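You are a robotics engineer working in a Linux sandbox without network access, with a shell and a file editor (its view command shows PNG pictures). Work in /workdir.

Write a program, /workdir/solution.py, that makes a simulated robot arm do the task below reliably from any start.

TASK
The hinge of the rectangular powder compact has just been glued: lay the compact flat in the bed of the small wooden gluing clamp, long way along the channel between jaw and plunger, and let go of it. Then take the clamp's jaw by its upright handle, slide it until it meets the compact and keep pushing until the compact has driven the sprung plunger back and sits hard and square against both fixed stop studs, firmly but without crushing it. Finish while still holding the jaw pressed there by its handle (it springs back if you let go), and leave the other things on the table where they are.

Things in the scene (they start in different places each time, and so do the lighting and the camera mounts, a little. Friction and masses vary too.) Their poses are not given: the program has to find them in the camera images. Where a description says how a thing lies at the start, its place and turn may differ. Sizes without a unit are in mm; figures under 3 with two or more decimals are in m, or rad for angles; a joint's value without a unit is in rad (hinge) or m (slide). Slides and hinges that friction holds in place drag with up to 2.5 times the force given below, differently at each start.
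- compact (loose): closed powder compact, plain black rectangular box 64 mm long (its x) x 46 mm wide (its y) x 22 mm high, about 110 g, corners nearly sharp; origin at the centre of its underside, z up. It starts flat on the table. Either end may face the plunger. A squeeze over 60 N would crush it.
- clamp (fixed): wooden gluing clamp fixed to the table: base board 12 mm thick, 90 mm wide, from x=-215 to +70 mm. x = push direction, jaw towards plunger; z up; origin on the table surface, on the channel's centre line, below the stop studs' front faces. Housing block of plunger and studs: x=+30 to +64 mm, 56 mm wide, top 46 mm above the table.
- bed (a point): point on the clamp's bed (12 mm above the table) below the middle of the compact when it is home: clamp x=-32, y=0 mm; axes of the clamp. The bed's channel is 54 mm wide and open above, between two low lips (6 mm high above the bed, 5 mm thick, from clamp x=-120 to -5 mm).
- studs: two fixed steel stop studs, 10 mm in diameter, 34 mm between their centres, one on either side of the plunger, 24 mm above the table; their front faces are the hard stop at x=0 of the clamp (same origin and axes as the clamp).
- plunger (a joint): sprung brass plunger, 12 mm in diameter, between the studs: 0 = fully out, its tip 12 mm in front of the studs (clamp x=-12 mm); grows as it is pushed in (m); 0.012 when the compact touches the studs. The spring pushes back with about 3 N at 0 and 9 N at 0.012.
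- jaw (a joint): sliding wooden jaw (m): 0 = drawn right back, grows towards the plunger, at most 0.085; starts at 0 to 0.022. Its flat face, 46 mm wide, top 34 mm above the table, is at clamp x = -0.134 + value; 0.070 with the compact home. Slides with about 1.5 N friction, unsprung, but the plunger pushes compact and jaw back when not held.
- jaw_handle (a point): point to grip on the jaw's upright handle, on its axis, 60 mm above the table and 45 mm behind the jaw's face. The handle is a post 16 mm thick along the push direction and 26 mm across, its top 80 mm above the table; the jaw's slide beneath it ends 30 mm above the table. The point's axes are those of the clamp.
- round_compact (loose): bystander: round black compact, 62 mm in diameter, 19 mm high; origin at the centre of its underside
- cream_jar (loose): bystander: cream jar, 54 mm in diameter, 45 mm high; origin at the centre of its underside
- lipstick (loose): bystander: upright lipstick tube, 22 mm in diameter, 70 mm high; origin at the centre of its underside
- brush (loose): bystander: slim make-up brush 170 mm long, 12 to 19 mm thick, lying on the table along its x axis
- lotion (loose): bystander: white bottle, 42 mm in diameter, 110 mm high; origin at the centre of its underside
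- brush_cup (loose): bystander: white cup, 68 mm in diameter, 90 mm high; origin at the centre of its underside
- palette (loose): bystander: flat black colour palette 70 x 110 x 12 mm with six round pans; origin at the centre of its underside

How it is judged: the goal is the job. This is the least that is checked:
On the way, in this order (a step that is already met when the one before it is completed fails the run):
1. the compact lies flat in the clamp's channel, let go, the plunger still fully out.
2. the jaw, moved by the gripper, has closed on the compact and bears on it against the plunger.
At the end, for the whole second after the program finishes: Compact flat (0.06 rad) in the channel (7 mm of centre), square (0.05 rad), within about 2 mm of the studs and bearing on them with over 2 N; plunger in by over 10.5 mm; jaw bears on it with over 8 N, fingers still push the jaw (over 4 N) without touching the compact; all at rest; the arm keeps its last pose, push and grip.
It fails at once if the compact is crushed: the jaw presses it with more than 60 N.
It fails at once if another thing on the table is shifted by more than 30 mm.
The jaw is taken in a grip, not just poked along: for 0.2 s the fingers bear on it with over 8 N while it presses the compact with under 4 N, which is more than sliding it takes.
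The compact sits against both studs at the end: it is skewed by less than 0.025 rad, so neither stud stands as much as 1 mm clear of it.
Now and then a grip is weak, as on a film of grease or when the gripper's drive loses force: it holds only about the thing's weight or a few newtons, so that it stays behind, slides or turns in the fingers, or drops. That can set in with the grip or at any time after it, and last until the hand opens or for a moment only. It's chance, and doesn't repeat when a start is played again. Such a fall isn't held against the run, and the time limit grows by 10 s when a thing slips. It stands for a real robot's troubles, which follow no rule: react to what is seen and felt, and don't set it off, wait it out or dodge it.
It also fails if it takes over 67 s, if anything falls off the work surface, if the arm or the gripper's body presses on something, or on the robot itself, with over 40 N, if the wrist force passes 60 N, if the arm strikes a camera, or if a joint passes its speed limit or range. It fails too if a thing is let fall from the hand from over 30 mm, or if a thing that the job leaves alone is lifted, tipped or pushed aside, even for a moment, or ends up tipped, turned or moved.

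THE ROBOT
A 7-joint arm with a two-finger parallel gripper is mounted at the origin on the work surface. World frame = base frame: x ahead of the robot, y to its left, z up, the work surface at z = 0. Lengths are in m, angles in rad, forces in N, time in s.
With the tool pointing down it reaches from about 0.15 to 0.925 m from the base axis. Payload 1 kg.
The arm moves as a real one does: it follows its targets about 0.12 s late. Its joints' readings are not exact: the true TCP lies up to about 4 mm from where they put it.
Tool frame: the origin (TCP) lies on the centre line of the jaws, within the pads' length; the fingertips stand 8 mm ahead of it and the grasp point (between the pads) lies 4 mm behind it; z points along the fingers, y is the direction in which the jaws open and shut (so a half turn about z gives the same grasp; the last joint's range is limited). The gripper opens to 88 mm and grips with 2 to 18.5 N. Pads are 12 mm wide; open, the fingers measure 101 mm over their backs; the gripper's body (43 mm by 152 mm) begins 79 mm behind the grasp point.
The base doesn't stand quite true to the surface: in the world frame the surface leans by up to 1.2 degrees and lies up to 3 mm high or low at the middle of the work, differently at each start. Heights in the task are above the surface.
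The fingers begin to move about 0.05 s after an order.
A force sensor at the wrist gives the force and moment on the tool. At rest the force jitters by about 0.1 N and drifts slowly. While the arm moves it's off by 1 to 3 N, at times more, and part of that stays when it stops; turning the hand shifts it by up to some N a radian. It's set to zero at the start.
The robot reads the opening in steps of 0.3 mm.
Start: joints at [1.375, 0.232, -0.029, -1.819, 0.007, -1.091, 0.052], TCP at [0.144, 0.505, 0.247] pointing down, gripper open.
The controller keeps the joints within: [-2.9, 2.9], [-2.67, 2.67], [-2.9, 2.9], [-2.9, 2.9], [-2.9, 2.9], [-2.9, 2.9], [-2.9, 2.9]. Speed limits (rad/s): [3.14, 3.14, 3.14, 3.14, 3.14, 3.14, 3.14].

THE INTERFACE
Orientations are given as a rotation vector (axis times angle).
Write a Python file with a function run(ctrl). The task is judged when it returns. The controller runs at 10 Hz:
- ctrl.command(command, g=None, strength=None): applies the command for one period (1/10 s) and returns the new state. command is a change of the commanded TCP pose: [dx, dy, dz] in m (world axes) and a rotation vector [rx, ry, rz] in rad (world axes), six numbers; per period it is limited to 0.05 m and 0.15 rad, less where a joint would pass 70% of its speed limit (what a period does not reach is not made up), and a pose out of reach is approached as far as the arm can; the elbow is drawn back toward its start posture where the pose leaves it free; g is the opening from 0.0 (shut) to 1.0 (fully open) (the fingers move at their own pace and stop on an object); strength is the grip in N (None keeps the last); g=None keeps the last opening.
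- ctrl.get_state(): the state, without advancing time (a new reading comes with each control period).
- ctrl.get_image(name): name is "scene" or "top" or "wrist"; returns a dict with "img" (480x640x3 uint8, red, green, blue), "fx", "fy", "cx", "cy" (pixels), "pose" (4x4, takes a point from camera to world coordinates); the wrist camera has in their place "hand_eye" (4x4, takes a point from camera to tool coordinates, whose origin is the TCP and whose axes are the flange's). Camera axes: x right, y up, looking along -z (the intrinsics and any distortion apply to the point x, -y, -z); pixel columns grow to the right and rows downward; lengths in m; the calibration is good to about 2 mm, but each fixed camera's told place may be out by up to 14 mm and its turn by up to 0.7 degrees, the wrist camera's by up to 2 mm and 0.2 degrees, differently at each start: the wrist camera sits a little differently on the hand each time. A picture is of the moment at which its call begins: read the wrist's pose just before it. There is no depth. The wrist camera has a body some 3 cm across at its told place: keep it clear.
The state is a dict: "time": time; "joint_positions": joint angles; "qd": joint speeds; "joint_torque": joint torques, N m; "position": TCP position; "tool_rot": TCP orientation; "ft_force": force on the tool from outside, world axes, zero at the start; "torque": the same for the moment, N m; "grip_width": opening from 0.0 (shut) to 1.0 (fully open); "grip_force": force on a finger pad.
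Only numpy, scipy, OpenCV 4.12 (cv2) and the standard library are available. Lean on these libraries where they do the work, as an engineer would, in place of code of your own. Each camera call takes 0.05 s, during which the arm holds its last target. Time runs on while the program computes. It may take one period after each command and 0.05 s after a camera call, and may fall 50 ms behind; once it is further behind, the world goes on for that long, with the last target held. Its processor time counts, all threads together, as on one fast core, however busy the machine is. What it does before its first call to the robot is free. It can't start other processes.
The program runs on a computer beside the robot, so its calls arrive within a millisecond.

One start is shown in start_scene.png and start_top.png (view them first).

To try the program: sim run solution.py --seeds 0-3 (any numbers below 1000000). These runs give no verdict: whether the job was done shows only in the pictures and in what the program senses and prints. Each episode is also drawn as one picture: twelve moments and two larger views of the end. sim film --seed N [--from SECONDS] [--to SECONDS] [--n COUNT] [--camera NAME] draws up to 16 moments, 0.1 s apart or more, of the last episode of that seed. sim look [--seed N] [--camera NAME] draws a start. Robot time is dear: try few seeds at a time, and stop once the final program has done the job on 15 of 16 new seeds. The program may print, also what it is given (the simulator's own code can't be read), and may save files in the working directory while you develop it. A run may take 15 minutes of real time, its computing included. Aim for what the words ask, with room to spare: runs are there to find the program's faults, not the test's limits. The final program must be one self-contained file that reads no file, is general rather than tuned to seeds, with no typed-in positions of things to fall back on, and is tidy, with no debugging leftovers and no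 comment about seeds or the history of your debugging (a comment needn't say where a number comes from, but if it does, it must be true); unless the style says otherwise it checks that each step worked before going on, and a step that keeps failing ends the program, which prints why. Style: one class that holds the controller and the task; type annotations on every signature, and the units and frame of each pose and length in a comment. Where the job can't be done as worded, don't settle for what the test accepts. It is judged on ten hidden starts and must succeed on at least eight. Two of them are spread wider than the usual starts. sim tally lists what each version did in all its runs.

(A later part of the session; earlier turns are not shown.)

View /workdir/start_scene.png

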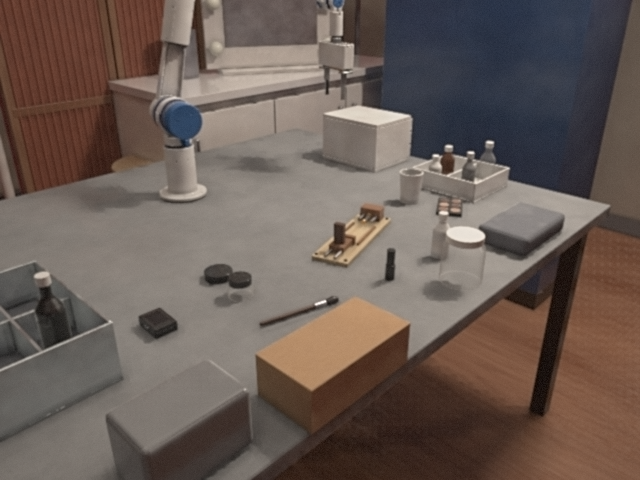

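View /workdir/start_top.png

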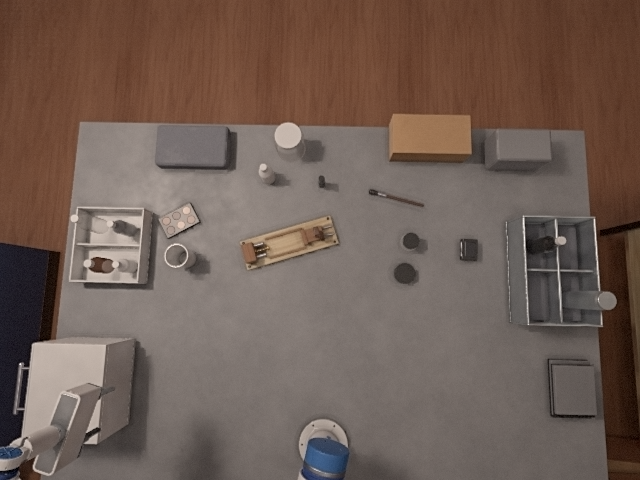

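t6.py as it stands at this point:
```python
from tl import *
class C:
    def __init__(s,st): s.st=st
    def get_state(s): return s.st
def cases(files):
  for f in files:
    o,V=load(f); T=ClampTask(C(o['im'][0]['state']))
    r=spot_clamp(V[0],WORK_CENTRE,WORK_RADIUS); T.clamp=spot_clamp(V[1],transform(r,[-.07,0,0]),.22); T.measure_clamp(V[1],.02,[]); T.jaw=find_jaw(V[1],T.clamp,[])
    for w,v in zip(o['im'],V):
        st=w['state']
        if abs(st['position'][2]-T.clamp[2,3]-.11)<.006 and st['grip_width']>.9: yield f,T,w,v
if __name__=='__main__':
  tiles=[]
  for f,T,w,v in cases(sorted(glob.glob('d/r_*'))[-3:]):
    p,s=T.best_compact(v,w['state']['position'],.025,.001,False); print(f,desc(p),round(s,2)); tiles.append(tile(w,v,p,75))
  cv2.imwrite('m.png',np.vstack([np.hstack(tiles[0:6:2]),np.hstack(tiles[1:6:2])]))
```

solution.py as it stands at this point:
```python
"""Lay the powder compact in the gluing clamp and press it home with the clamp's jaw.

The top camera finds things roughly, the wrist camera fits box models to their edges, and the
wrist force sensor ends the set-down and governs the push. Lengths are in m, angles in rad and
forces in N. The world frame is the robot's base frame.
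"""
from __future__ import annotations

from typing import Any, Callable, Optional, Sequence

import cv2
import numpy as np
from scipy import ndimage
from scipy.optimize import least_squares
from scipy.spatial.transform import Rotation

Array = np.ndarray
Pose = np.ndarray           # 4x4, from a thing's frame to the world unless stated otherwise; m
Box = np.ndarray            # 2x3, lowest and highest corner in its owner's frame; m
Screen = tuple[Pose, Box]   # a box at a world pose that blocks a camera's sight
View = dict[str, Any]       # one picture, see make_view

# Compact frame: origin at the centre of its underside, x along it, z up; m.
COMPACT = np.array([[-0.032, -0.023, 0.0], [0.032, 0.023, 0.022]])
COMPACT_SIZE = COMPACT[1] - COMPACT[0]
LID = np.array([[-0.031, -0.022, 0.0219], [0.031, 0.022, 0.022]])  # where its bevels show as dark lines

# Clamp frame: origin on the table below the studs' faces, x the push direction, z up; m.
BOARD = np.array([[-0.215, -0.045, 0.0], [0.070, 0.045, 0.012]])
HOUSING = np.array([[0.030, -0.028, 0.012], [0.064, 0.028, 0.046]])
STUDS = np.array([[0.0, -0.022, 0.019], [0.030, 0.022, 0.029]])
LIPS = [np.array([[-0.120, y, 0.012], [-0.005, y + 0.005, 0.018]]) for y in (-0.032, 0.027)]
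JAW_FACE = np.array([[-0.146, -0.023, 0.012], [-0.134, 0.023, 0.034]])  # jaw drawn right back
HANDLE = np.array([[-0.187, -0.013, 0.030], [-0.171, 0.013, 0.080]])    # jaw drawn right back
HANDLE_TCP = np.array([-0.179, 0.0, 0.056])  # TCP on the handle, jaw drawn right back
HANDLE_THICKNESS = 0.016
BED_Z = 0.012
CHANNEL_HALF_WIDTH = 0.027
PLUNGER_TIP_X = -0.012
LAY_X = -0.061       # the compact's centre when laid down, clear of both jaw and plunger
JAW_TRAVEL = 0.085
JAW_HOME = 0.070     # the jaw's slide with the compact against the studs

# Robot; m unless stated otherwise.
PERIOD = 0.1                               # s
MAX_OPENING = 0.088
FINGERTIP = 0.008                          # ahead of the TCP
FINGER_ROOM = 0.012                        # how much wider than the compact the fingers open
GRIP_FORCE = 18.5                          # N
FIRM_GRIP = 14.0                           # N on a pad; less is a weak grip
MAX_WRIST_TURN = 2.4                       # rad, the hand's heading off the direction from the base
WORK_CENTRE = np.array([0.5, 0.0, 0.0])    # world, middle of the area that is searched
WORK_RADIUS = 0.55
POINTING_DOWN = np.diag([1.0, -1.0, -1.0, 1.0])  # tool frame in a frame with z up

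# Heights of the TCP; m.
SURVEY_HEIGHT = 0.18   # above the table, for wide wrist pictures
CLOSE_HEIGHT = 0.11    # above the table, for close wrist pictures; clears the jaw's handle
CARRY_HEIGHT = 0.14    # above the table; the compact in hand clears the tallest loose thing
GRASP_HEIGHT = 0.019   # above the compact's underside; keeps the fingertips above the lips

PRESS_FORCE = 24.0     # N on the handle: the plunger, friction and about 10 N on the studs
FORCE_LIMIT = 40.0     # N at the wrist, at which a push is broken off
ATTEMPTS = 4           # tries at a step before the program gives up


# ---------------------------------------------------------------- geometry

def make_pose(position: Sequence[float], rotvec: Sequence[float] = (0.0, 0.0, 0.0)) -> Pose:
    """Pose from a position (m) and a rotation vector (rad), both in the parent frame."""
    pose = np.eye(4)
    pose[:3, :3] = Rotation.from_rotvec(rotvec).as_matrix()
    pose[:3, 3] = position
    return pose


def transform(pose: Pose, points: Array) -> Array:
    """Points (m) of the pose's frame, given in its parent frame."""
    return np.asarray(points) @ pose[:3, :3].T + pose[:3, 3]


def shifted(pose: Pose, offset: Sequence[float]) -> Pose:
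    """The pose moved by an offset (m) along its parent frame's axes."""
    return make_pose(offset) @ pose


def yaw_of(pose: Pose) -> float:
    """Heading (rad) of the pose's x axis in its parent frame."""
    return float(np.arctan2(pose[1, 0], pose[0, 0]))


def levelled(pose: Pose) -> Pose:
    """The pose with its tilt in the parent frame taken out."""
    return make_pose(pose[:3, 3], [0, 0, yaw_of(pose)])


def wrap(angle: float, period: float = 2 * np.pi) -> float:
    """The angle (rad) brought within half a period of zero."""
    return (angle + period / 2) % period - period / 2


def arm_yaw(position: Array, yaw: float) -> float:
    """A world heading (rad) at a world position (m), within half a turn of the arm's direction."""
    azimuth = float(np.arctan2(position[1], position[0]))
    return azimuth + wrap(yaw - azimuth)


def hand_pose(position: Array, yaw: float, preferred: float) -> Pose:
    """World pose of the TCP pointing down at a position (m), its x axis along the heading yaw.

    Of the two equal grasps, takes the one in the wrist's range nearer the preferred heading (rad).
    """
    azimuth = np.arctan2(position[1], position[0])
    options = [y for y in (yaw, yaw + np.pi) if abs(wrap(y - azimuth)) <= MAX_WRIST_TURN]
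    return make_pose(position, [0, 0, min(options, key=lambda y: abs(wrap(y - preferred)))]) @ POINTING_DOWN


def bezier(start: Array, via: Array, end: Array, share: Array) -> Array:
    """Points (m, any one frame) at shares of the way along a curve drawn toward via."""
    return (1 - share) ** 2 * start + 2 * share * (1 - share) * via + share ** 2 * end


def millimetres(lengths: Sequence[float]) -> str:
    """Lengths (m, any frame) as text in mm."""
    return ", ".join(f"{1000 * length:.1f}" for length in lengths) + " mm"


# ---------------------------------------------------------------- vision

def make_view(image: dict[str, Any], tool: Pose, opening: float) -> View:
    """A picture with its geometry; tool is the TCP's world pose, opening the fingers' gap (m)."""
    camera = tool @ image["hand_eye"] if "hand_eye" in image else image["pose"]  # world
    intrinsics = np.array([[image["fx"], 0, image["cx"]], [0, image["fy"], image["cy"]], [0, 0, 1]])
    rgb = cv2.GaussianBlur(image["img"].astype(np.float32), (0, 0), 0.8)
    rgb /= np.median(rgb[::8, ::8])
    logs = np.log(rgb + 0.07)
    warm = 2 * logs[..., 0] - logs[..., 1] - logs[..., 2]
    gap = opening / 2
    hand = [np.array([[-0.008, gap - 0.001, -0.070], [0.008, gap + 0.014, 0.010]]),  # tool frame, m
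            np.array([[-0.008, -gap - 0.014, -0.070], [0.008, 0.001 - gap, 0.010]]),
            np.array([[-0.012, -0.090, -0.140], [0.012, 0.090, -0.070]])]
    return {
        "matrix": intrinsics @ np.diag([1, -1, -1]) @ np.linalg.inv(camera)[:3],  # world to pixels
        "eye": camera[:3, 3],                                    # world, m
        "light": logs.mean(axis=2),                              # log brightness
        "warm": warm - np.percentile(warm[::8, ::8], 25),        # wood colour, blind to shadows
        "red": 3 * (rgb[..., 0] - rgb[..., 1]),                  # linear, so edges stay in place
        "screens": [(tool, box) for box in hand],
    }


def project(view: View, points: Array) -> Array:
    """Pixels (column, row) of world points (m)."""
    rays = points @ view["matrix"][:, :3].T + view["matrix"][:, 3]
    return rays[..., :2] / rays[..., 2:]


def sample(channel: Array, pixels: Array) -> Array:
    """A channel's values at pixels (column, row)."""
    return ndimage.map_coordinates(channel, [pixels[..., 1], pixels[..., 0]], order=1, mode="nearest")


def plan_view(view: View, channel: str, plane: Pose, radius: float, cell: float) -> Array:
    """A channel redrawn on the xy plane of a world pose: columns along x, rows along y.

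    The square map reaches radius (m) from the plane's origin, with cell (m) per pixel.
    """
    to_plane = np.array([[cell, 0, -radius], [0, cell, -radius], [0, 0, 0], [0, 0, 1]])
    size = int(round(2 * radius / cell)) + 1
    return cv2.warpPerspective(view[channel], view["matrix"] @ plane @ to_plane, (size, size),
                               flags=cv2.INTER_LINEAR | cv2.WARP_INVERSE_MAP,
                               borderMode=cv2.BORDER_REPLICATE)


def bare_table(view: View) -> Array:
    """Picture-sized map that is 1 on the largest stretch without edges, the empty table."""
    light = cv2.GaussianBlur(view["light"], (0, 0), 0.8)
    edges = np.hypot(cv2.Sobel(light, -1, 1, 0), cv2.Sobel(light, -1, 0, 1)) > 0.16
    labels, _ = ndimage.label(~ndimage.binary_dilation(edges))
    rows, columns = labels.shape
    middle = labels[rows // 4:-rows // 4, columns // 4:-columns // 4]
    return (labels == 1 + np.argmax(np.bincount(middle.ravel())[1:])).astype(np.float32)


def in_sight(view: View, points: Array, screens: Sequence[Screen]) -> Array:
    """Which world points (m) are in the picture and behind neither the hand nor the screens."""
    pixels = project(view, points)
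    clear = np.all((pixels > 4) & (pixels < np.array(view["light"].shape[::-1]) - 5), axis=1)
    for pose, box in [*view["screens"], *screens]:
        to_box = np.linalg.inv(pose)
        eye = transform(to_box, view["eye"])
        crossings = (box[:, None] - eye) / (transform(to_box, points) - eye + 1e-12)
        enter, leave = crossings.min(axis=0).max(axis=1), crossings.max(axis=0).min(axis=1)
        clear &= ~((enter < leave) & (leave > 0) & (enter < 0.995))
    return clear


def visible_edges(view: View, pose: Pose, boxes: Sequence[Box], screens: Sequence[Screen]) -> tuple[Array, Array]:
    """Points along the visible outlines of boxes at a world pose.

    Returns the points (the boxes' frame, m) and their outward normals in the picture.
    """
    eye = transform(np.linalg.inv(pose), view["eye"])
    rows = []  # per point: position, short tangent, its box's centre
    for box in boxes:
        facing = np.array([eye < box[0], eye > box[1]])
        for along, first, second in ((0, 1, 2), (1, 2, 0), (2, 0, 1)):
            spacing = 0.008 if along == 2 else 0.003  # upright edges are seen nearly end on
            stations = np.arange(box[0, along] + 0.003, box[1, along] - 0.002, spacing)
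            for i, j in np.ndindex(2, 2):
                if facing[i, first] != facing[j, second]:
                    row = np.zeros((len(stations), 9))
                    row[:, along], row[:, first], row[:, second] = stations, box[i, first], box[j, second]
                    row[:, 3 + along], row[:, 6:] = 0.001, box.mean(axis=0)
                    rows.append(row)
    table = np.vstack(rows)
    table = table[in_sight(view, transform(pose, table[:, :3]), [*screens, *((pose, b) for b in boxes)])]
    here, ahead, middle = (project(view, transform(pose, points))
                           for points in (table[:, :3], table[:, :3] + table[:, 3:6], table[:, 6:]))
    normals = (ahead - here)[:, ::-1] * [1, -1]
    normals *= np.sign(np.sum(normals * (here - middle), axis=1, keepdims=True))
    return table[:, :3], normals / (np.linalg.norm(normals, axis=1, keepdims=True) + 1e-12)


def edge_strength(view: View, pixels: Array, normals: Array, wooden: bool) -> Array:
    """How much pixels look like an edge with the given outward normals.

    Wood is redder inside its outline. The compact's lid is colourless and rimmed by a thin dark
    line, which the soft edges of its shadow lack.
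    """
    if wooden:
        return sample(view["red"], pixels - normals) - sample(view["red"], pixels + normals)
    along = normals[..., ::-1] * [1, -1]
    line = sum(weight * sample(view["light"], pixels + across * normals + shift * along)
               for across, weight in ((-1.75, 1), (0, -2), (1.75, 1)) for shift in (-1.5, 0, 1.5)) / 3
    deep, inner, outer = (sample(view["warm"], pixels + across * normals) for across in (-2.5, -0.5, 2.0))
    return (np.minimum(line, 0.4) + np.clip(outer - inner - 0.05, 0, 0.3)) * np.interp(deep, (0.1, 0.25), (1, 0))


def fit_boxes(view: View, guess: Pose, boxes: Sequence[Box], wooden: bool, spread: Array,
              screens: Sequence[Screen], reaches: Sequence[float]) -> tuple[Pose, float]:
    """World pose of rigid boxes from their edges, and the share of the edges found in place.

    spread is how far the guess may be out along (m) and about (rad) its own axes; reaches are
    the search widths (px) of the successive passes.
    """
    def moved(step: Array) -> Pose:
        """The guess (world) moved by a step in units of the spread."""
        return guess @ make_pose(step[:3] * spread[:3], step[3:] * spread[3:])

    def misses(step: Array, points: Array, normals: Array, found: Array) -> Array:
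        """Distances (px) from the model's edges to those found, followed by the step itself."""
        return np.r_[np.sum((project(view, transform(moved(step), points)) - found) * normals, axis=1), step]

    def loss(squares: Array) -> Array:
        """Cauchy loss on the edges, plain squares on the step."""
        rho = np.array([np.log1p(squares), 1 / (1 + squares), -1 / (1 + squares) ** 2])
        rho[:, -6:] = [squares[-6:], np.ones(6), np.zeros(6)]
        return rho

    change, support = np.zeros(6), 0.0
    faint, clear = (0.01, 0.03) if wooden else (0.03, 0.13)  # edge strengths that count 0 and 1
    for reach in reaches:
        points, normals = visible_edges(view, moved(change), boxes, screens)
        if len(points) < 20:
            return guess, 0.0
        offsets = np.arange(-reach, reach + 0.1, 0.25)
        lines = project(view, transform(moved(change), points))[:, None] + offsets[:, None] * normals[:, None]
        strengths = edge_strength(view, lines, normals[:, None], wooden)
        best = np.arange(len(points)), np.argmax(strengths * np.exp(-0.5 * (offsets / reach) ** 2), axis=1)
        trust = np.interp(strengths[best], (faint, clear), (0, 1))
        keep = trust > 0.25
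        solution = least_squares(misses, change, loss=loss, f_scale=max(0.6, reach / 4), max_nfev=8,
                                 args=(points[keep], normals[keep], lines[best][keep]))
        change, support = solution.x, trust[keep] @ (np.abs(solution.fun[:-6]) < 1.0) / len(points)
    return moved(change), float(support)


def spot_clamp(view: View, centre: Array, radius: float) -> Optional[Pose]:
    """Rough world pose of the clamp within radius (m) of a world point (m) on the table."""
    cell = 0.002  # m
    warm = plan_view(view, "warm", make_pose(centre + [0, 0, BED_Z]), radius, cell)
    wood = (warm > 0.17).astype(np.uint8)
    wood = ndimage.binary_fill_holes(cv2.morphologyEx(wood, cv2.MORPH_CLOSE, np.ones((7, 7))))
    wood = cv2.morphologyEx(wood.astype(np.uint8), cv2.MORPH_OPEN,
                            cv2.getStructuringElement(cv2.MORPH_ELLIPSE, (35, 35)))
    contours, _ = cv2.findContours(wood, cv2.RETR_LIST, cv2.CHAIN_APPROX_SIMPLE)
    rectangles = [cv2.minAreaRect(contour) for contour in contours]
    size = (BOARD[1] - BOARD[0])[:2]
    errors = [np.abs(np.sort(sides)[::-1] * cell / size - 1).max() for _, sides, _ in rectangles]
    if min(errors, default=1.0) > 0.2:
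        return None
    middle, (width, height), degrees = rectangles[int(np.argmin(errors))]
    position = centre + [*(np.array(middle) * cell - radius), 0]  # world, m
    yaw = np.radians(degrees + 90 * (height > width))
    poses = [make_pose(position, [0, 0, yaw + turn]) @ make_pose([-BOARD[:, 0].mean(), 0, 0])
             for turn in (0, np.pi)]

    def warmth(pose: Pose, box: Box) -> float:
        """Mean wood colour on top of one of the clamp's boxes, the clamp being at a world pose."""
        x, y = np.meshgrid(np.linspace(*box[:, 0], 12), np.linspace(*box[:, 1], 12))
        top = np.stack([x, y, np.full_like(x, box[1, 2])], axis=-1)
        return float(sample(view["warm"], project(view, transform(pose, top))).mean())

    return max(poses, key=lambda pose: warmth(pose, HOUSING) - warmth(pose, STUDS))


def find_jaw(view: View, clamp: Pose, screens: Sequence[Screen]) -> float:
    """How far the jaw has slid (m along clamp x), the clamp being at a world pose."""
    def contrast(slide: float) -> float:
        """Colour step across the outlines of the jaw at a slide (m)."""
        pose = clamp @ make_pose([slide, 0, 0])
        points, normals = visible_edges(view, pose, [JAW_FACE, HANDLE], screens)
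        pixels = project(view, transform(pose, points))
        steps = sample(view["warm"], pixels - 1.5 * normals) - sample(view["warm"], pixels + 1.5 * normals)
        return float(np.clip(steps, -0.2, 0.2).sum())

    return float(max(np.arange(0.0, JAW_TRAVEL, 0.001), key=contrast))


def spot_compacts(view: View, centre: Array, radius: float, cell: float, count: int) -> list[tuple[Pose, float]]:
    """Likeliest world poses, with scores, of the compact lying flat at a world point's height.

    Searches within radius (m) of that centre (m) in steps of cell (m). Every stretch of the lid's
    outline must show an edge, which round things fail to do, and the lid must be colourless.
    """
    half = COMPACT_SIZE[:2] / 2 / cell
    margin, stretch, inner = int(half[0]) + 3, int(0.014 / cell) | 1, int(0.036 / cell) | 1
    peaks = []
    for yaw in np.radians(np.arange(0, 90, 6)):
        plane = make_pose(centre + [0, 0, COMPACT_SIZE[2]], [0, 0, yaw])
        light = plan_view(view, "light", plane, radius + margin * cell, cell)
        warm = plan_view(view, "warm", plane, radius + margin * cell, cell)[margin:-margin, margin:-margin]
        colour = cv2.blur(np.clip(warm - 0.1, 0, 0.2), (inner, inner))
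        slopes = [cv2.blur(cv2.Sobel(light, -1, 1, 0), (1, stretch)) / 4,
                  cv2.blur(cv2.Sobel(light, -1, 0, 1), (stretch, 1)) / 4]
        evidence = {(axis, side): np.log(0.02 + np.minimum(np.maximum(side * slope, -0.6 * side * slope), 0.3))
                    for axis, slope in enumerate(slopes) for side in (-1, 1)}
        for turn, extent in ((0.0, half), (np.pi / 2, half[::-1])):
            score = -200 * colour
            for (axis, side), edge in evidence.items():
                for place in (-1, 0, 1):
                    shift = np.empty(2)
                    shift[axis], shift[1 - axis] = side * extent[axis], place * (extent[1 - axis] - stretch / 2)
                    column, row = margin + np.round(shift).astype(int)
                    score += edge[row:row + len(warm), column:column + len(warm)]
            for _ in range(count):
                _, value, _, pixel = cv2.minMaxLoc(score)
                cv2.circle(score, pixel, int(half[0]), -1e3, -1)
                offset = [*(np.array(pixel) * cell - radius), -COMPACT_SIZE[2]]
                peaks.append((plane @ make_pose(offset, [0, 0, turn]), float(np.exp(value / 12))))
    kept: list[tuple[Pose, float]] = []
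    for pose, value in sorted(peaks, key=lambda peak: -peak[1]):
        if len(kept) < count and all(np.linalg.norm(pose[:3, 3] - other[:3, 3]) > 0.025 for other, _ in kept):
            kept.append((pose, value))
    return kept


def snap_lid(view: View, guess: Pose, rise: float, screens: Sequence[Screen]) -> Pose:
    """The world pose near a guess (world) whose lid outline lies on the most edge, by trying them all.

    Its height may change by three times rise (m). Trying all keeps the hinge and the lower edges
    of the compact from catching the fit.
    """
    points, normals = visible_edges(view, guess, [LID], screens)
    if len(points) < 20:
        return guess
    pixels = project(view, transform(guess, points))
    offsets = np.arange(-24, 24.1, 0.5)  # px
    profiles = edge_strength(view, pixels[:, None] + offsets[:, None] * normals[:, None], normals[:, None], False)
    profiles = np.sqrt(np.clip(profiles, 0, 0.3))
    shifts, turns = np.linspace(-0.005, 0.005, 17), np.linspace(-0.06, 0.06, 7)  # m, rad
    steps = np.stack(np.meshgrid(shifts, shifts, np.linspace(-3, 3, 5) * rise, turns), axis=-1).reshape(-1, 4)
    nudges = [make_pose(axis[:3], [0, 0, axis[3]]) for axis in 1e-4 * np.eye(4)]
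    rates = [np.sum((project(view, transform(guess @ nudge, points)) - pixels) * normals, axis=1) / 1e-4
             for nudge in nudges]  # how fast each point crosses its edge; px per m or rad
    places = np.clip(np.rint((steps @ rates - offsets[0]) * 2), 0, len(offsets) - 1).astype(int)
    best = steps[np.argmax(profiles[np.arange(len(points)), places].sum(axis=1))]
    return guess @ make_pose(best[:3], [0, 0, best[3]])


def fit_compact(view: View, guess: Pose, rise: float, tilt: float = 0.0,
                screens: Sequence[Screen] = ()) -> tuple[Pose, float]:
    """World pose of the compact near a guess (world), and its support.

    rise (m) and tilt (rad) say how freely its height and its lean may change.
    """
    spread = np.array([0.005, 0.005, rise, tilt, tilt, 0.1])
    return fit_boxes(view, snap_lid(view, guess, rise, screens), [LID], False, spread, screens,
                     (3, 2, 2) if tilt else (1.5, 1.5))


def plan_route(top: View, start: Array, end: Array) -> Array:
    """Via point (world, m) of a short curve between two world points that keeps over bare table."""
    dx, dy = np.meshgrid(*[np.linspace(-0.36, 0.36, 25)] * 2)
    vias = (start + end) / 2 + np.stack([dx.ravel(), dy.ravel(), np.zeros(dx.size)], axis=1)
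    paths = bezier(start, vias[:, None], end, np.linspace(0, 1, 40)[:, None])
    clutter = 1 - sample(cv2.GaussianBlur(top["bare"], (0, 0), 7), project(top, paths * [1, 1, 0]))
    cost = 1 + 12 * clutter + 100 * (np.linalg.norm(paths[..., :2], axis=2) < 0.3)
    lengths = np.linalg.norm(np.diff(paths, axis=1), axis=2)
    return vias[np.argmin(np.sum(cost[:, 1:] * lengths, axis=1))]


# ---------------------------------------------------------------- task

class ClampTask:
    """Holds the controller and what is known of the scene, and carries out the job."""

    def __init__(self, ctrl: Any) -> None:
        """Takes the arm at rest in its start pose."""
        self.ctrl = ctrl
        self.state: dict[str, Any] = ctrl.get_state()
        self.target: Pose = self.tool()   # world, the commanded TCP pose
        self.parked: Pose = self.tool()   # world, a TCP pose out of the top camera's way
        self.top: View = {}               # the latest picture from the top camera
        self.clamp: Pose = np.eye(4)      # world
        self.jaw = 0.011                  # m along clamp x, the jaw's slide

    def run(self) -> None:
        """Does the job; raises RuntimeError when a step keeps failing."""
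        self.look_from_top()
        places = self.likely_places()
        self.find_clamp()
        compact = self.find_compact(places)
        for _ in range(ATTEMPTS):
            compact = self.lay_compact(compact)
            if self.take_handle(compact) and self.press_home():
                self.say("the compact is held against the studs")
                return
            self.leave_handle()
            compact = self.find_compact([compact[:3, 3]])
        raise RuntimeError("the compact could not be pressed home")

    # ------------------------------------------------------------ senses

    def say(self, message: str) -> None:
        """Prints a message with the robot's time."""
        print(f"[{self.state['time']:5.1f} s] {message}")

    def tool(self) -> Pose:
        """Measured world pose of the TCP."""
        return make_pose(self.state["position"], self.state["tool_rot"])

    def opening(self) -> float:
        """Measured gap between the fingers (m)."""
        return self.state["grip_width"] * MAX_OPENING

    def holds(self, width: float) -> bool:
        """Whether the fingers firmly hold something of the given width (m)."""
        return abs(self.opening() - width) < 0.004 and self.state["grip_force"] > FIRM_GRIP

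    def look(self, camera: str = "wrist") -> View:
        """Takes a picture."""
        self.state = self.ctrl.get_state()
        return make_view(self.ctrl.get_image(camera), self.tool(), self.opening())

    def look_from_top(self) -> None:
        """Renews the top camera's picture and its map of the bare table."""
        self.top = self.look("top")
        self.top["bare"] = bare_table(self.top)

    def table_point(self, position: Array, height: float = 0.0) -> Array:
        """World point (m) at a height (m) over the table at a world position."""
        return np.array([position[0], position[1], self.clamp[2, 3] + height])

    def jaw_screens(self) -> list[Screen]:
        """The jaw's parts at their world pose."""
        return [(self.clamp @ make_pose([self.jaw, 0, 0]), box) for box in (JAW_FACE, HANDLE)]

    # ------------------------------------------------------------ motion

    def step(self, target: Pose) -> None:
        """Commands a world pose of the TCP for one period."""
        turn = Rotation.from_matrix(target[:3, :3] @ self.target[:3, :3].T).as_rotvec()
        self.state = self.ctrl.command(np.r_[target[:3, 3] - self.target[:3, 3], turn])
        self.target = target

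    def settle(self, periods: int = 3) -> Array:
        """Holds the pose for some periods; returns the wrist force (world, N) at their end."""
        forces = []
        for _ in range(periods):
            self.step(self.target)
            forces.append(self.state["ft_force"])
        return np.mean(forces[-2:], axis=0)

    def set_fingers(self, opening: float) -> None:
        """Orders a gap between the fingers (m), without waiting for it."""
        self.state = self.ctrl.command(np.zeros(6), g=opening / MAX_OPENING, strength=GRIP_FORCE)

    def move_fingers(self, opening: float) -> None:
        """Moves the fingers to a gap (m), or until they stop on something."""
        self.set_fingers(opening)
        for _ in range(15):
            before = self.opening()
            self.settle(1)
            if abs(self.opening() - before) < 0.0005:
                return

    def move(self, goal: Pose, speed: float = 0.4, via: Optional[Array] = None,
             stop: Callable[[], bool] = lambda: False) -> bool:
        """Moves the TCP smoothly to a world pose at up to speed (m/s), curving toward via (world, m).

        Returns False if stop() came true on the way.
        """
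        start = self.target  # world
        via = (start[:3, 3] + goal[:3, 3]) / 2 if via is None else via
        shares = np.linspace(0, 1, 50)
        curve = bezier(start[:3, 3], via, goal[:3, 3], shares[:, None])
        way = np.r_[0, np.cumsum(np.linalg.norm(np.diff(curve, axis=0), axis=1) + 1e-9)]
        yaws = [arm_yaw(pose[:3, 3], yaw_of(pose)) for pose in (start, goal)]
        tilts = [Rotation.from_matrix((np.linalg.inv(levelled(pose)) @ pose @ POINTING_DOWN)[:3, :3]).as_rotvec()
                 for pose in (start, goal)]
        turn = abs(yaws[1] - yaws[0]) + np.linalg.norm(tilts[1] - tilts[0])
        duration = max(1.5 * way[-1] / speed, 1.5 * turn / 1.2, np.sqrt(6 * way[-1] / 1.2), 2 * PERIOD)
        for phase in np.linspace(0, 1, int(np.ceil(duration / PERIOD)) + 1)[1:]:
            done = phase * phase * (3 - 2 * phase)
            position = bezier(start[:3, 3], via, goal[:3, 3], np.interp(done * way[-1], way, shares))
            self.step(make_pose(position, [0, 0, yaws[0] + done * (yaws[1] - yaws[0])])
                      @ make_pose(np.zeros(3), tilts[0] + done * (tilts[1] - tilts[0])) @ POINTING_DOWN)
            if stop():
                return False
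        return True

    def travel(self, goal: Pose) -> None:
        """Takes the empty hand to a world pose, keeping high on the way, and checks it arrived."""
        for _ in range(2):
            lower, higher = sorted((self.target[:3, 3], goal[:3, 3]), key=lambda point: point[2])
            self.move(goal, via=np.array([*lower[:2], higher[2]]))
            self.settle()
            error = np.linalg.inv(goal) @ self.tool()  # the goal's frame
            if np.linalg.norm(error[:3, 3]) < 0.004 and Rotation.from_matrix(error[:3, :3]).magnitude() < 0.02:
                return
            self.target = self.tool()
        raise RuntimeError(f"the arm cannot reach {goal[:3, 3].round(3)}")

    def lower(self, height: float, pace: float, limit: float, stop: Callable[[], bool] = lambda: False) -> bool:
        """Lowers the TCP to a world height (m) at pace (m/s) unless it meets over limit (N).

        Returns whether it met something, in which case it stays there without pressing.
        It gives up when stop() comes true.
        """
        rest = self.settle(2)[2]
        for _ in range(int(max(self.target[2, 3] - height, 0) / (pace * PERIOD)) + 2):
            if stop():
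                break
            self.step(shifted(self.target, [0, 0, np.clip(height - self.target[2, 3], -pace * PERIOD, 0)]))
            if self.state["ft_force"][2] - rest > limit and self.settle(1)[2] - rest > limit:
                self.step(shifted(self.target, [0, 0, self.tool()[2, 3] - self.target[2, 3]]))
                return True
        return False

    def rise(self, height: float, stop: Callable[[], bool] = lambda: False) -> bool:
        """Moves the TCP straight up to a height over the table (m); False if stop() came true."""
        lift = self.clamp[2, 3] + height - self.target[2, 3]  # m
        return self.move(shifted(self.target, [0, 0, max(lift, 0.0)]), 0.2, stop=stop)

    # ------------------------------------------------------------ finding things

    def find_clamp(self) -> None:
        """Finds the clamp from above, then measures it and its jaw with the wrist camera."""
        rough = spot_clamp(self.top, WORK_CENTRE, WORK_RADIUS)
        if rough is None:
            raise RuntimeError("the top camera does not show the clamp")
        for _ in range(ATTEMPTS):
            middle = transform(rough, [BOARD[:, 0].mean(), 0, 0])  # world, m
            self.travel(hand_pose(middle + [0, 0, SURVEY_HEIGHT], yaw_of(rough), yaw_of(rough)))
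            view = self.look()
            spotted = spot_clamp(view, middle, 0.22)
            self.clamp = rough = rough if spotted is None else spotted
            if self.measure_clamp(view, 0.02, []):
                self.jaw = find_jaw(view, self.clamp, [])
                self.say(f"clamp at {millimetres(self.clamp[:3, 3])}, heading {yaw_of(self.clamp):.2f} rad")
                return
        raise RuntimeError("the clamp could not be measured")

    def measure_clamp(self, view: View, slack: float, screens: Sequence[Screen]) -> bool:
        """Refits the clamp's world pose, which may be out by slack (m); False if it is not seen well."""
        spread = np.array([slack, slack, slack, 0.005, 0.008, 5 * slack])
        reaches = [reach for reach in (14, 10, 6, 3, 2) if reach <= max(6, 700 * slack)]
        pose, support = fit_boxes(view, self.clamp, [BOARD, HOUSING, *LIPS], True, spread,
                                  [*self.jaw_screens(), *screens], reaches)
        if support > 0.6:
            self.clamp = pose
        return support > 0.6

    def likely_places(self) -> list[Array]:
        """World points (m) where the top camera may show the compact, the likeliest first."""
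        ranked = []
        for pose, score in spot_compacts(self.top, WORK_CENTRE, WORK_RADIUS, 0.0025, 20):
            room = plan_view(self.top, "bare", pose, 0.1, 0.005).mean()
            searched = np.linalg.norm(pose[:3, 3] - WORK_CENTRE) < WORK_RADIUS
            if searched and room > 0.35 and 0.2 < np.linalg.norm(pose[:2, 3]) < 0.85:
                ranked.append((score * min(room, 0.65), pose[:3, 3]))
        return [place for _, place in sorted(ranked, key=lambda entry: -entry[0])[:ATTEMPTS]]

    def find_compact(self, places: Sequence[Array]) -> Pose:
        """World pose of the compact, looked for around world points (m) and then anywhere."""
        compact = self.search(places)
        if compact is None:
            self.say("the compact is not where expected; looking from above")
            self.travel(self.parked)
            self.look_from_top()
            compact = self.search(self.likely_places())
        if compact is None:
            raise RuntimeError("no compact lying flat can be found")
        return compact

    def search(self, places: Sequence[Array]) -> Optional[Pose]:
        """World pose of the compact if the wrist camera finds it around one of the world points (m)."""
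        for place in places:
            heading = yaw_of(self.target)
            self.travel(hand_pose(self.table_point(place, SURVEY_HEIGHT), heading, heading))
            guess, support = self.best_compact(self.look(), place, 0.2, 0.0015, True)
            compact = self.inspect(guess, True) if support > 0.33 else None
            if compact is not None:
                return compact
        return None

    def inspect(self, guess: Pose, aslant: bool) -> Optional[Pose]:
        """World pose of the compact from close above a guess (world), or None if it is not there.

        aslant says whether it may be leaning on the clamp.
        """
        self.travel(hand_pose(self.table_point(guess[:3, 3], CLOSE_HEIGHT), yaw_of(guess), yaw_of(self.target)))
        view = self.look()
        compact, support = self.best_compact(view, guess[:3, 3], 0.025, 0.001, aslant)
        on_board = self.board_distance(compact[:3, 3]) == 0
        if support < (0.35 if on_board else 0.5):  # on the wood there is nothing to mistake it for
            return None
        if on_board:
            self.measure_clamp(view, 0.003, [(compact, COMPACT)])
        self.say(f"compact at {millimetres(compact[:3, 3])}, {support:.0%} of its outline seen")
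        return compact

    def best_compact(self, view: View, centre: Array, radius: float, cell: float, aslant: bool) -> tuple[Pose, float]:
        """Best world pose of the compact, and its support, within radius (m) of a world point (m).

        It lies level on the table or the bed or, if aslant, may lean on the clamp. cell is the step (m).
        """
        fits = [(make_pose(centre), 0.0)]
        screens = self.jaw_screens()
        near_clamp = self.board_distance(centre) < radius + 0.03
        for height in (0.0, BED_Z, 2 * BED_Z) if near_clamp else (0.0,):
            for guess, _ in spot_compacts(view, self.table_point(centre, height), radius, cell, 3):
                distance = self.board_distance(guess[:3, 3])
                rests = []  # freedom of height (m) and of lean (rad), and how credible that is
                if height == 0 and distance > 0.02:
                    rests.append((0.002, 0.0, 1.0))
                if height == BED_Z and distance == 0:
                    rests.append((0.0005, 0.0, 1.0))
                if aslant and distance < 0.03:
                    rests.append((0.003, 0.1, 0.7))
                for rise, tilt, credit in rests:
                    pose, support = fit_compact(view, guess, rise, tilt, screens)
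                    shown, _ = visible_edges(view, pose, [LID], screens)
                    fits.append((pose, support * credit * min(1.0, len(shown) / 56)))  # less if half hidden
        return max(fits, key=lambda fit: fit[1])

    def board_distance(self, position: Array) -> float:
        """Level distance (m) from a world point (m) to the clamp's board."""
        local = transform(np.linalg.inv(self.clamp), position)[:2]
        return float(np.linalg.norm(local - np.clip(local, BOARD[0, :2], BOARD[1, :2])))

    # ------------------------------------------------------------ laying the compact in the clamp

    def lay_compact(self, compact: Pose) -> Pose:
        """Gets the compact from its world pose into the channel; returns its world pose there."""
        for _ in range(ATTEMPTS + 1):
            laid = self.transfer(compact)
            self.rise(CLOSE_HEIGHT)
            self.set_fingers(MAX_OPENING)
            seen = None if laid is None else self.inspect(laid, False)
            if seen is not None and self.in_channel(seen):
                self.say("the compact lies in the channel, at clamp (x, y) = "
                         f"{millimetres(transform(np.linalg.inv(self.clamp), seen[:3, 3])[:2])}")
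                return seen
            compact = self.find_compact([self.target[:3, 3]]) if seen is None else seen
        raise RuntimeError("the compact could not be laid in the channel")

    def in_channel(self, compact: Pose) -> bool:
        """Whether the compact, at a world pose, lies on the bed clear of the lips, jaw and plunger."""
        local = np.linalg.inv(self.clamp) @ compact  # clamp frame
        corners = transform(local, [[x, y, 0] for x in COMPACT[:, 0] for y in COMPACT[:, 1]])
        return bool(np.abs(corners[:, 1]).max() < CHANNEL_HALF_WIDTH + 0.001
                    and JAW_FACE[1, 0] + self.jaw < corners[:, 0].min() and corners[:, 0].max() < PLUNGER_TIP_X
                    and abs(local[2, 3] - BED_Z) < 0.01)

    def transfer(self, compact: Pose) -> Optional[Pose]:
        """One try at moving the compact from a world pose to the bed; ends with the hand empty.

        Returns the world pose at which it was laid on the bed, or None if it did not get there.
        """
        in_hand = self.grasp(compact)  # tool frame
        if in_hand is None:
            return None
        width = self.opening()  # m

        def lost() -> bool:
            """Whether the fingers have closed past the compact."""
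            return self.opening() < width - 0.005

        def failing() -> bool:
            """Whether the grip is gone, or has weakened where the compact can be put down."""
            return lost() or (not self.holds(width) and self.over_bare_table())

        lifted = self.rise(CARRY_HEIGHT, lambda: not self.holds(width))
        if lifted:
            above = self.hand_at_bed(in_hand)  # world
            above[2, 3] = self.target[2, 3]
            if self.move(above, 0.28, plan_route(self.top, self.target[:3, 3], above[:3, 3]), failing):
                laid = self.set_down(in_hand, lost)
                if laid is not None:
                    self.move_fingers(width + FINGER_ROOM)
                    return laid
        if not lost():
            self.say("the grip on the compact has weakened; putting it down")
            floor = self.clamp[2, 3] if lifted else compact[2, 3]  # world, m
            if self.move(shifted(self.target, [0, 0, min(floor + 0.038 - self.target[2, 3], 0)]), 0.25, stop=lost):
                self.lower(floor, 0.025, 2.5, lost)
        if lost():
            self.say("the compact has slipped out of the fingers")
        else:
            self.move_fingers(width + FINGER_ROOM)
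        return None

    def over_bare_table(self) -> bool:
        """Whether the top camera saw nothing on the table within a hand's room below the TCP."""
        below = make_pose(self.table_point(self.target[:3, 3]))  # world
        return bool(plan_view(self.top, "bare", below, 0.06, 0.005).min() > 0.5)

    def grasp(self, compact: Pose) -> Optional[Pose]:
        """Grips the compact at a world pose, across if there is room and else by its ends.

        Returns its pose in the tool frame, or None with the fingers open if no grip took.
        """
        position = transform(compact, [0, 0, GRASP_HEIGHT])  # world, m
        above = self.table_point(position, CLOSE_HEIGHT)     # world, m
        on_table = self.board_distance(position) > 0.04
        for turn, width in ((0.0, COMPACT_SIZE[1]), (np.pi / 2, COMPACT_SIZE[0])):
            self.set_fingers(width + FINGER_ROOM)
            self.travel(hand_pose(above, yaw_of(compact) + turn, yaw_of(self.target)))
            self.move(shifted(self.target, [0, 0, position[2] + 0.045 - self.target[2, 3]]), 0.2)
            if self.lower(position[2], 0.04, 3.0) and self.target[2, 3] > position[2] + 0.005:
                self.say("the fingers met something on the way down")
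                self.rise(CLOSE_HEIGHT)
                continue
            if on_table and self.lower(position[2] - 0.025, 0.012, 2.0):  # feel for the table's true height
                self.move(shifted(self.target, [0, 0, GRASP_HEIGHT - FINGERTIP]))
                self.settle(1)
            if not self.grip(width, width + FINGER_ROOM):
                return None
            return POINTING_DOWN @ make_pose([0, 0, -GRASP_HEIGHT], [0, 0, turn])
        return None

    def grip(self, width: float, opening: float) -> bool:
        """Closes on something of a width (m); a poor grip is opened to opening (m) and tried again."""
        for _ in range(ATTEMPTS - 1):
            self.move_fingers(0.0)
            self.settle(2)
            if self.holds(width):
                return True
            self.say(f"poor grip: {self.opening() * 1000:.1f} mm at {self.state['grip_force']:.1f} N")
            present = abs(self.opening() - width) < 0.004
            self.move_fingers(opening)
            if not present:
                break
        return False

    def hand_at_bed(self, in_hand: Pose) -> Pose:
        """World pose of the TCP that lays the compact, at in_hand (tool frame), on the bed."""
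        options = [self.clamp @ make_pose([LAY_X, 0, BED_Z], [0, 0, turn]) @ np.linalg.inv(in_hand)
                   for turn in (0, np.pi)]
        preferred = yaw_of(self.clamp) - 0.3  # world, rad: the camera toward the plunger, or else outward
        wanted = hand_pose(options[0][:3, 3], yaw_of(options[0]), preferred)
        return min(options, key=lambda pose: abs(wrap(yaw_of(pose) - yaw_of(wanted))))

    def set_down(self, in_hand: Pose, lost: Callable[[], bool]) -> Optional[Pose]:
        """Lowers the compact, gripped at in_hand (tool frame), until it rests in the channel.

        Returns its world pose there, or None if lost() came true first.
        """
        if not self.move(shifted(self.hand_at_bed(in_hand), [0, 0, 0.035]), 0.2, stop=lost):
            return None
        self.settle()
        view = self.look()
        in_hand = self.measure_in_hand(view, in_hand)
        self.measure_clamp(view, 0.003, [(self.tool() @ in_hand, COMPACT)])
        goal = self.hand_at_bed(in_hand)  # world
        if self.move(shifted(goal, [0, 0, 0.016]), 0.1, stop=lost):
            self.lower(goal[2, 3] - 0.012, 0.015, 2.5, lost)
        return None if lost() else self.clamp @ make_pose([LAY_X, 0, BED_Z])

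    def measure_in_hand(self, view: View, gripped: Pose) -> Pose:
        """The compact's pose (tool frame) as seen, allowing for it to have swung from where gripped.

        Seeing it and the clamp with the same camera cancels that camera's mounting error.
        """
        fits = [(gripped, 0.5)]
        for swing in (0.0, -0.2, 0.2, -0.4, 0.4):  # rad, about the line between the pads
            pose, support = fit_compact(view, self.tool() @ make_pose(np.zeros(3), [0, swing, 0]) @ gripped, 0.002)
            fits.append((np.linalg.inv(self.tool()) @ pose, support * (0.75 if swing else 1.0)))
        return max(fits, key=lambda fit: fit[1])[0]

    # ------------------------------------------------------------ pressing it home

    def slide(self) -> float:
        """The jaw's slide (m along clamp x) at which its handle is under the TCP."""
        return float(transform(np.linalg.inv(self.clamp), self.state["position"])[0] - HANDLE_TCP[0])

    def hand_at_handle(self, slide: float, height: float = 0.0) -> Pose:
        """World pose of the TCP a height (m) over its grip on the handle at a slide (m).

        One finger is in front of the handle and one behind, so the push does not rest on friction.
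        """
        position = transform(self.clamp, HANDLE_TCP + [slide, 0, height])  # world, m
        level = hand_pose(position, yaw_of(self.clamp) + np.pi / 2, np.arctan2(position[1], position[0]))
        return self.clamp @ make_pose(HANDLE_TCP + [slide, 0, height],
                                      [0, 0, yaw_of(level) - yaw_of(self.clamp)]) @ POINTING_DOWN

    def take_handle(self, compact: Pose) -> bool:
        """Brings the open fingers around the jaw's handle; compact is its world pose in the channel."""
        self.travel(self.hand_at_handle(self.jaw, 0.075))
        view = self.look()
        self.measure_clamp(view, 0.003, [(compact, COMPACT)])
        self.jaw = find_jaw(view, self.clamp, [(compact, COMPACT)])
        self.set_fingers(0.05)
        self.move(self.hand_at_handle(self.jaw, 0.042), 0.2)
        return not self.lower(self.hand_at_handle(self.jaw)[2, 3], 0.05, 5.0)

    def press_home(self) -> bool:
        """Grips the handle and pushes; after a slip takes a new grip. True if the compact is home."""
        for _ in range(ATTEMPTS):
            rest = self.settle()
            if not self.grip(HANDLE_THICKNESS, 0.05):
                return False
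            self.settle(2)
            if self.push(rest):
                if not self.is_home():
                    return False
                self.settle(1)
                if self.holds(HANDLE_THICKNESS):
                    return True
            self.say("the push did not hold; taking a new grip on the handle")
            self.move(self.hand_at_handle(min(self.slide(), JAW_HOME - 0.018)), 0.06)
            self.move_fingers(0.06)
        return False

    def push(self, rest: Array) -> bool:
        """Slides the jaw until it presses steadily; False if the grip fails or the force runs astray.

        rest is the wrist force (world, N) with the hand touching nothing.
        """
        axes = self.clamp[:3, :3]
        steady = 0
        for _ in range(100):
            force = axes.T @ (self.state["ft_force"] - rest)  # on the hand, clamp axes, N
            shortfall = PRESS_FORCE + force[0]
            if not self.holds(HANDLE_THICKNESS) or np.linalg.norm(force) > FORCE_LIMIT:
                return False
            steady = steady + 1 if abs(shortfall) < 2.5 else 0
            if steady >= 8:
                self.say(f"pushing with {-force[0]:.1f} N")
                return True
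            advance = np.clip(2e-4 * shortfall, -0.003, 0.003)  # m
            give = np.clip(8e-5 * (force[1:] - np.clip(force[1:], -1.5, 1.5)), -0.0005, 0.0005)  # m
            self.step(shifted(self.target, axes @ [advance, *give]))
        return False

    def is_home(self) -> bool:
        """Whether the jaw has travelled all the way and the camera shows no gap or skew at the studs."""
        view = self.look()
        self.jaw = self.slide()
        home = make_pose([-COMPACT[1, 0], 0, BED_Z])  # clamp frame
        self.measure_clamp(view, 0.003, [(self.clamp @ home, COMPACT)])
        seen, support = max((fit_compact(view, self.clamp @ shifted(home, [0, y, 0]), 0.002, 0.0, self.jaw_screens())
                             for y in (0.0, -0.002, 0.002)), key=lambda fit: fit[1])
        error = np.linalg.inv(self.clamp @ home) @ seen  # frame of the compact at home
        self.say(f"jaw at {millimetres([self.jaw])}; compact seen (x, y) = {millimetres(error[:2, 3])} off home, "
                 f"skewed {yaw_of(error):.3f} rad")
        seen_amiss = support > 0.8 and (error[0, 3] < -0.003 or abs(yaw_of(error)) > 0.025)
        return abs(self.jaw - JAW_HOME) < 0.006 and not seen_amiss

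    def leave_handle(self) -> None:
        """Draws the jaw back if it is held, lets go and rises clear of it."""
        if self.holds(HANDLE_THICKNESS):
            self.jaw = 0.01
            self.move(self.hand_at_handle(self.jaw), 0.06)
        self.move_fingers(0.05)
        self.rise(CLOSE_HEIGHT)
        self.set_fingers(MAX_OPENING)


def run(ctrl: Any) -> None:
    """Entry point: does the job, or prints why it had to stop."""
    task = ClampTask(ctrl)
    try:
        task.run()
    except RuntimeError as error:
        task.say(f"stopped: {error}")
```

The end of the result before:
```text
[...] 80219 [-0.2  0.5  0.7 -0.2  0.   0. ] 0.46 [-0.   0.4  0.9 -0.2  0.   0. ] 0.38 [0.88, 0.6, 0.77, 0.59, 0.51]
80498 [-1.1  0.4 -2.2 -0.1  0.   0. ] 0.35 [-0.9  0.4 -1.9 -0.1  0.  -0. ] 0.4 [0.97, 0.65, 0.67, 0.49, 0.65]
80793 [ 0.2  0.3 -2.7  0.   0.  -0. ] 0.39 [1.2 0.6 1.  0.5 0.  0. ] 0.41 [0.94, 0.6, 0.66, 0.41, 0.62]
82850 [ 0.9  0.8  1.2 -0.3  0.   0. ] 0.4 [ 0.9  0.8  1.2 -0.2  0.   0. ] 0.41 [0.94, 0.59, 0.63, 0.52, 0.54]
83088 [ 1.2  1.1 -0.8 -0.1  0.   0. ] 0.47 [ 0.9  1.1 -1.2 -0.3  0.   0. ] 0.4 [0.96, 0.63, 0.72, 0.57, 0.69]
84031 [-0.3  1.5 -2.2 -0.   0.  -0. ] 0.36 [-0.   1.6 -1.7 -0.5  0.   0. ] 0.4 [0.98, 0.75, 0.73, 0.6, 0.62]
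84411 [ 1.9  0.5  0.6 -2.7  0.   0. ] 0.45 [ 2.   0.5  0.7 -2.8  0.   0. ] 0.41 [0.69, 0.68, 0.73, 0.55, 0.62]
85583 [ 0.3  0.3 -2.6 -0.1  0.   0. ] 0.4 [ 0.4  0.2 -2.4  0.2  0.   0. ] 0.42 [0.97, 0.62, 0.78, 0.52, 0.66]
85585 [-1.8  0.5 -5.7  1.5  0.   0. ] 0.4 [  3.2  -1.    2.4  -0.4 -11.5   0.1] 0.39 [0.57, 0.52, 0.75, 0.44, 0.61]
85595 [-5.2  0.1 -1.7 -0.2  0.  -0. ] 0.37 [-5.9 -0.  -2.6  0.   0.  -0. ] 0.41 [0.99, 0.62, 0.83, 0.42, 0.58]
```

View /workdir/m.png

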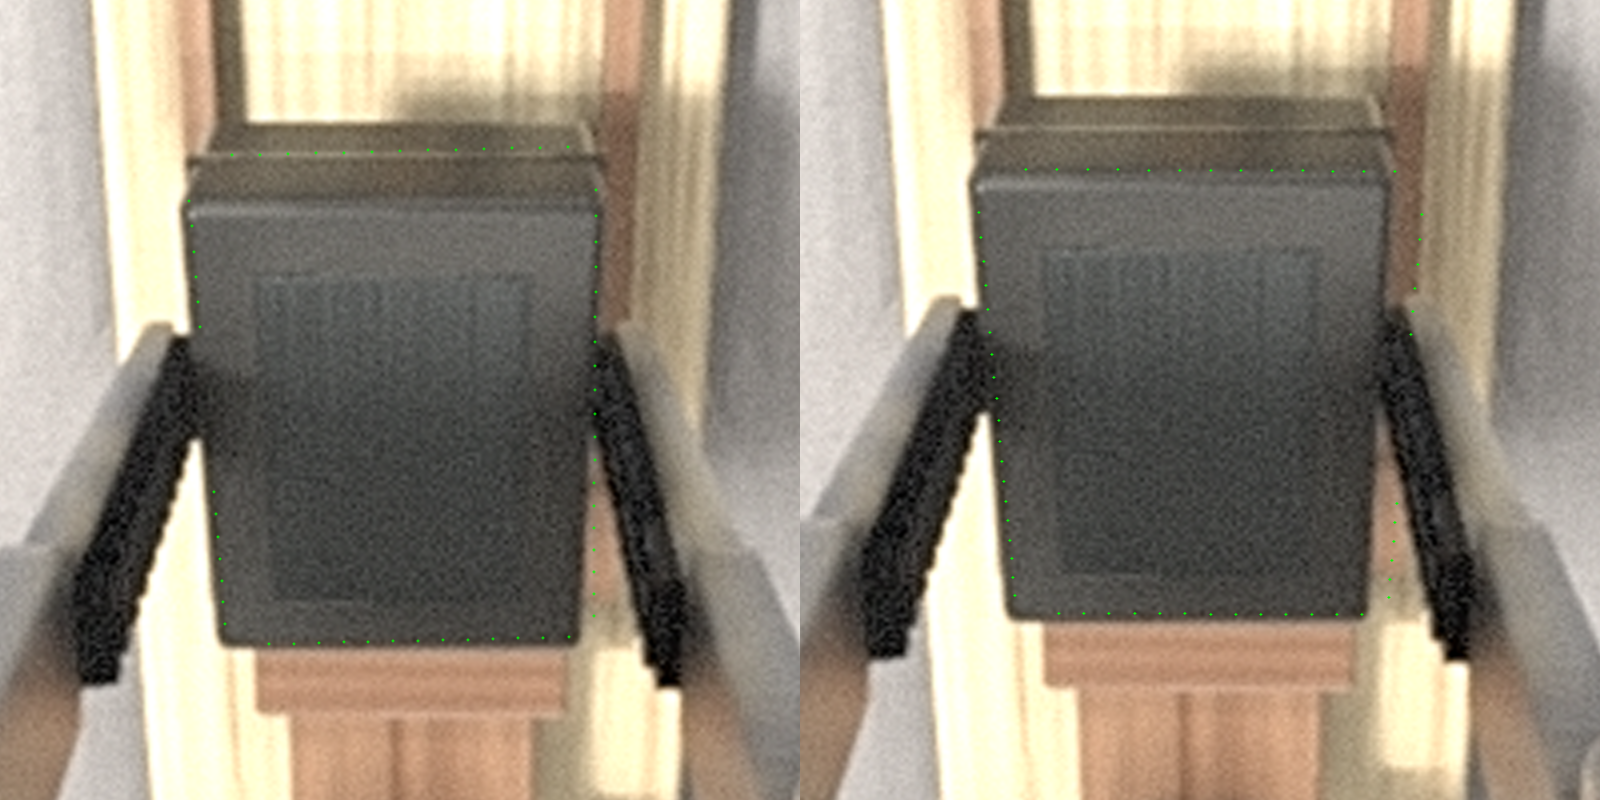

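```bash
cd /workdir; python3 - <<'E'
s=open('solution.py').read()
a=s.index("        fits = [(gripped, 0.5)]"); b=s.index("    # ------------------------------------------------------------ pressing")
s=s[:a]+'''        fits = [(gripped, 0.55)]
        # Slips to try: along the tool's x axis (m) and about the line between the pads (rad).
        for slip, swing in ((0.0, 0.0), (-0.008, 0.0), (0.008, 0.0), (0.0, -0.4), (0.0, 0.4)):
            in_hand = make_pose([slip, 0, 0], [0, swing, 0]) @ gripped  # tool frame
            seen, support = fit_compact(view, self.tool() @ in_hand, 0.002)
            in_hand[:3, 3] = transform(np.linalg.inv(self.tool()), seen[:3, 3])  # the pads fix its heading
            fits.append((in_hand, support * (0.7 if swing else 1.0)))
        return max(fits, key=lambda fit: fit[1])[0]

'''+s[b:]
s=s.replace("allowing for it to have swung from where gripped.","allowing for it to have slipped from where gripped.")
a=s.index("        seen, support = max((fit_compact(view, self.clamp @ shifted"); b=s.index("        error = np.linalg.inv(self.clamp @ home)")
s=s[:a]+"        seen, support = fit_compact(view, self.clamp @ home, 0.002, 0.0, self.jaw_screens())\n"+s[b:]
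s=s.replace("if support < (0.35 if on_board else 0.5):","if support < (0.4 if on_board else 0.55):").replace("if support > 0.33 else None","if support > 0.4 else None")
open('solution.py','w').write(s)
E
cat > t8.py <<'E'
from t6 import *
for f in sorted(glob.glob('d/r_*'))[7:]:
    o,V=load(f); T=ClampTask(C(o['im'][0]['state']))
    r=spot_clamp(V[0],WORK_CENTRE,WORK_RADIUS); T.clamp=spot_clamp(V[1],transform(r,[-.07,0,0]),.22); T.measure_clamp(V[1],.02,[]); T.jaw=find_jaw(V[1],T.clamp,[]); out=[]
    for i,(w,v) in enumerate(zip(o['im'],V)):
        st=T.state=w['state']; W=st['grip_width']*88
        if 43<W<48:
            g=POINTING_DOWN@make_pose([0,0,-.019 if f>'d/r_17992182000' else -.017]); out.append('hand %s'%desc(np.linalg.inv(g)@T.measure_in_hand(v,g))[[0,1,2,4]])
        elif 14<W<18:
            T.jaw=.07; T.measure_clamp(V[i-1],.003,[]); home=make_pose([-.032,0,.012]); T.measure_clamp(v,.003,[(T.clamp@home,COMPACT)])
            p,s=fit_compact(v,T.clamp@home,.002,0,T.jaw_screens()); e=np.linalg.inv(T.clamp@home)@p; out.append('home %.1f %.1f %.3f s%.2f'%(e[0,3]*1e3,e[1,3]*1e3,yaw_of(e),s))
        elif i>1 and abs(st['position'][2]-.18)<.012:
            p,s=T.best_compact(v,st['position'],.2,.0015,True); out.append('survey %s %.2f'%(desc(p)[:3],s))
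    print(f[-9:-4],*out)
E
python3 t8.py
```

```text
78912 survey [ 667.  -266.6   -1.7] 0.97 hand [-0.3 -0.6 -2.6  0. ] home 1.5 -1.6 -0.001 s1.00
78916 survey [ 523.3 -352.8   -4.3] 0.34 survey [ 521.2 -120.1   -1.1] 0.98 hand [ 0.   0.3 -2.8  0. ] home 2.2 -1.6 -0.002 s0.94
78933 survey [ 473.6 -372.    -8.1] 0.45 survey [ 565.  -314.3    2.1] 0.95 hand [ 1.1  0.3 -2.1  0. ] home 2.1 -2.0 -0.003 s1.00
79837 survey [ 462.9 -139.9    1.7] 0.85 survey [546.5 116.5  -1.5] 1.00 hand [ 0.1  1.6 -1.8  0. ] home 0.5 -2.4 -0.001 s0.89
80219 survey [ 582.6 -199.1    9.9] 0.74 survey [506.1 209.6  12. ] 0.94 hand [-0.2  0.5  0.7  0. ] home 2.2 -1.8 -0.004 s0.98
80498 survey [ 575.  -219.9   -7.8] 0.76 hand [-1.1  0.4 -2.2  0. ] home 1.2 -2.2 -0.008 s0.81
80793 survey [ 480.2 -213.7    1.2] 0.97 hand [ 0.6  0.3 -2.2  0. ] home 1.0 -2.8 -0.004 s0.99
82365 survey [ 554.6 -389.8   -7.9] 0.95 home 2.0 -1.7 0.002 s0.92
82850 survey [ 512.9 -205.7   -3.7] 0.86 survey [573.  189.3   8.3] 0.73 home 1.7 -0.5 -0.004 s0.82 survey [642.4 157.3  13.7] 0.70 hand [0.9 0.8 1.2 0. ]
83088 survey [ 526.5 -375.6   -4.8] 0.75 hand [ 1.2  1.1 -0.8  0. ] home 0.9 -1.3 -0.005 s1.00
84031 survey [ 462.8 -139.3    3.3] 0.83 survey [500.7  -0.7  -2.6] 0.95 hand [-0.3  1.5 -2.2  0. ] home 0.4 -2.6 -0.001 s0.91
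84411 survey [ 512.9 -205.7   -3.6] 0.89 survey [662.7 147.4  17.1] 0.92 hand [1.9 0.5 0.6 0. ] home 0.4 -2.3 -0.010 s0.89
85583 survey [ 647.8 -279.7   -1.2] 0.55 hand [ 1.1  0.2 -1.7  0. ]
85585 survey [ 568.5 -222.6   -5. ] 0.94 hand [-1.8  0.5 -5.7  0. ]
85595 survey [ 449.1 -269.6   -4.5] 0.91 hand [-5.2  0.1 -1.7  0. ]
```

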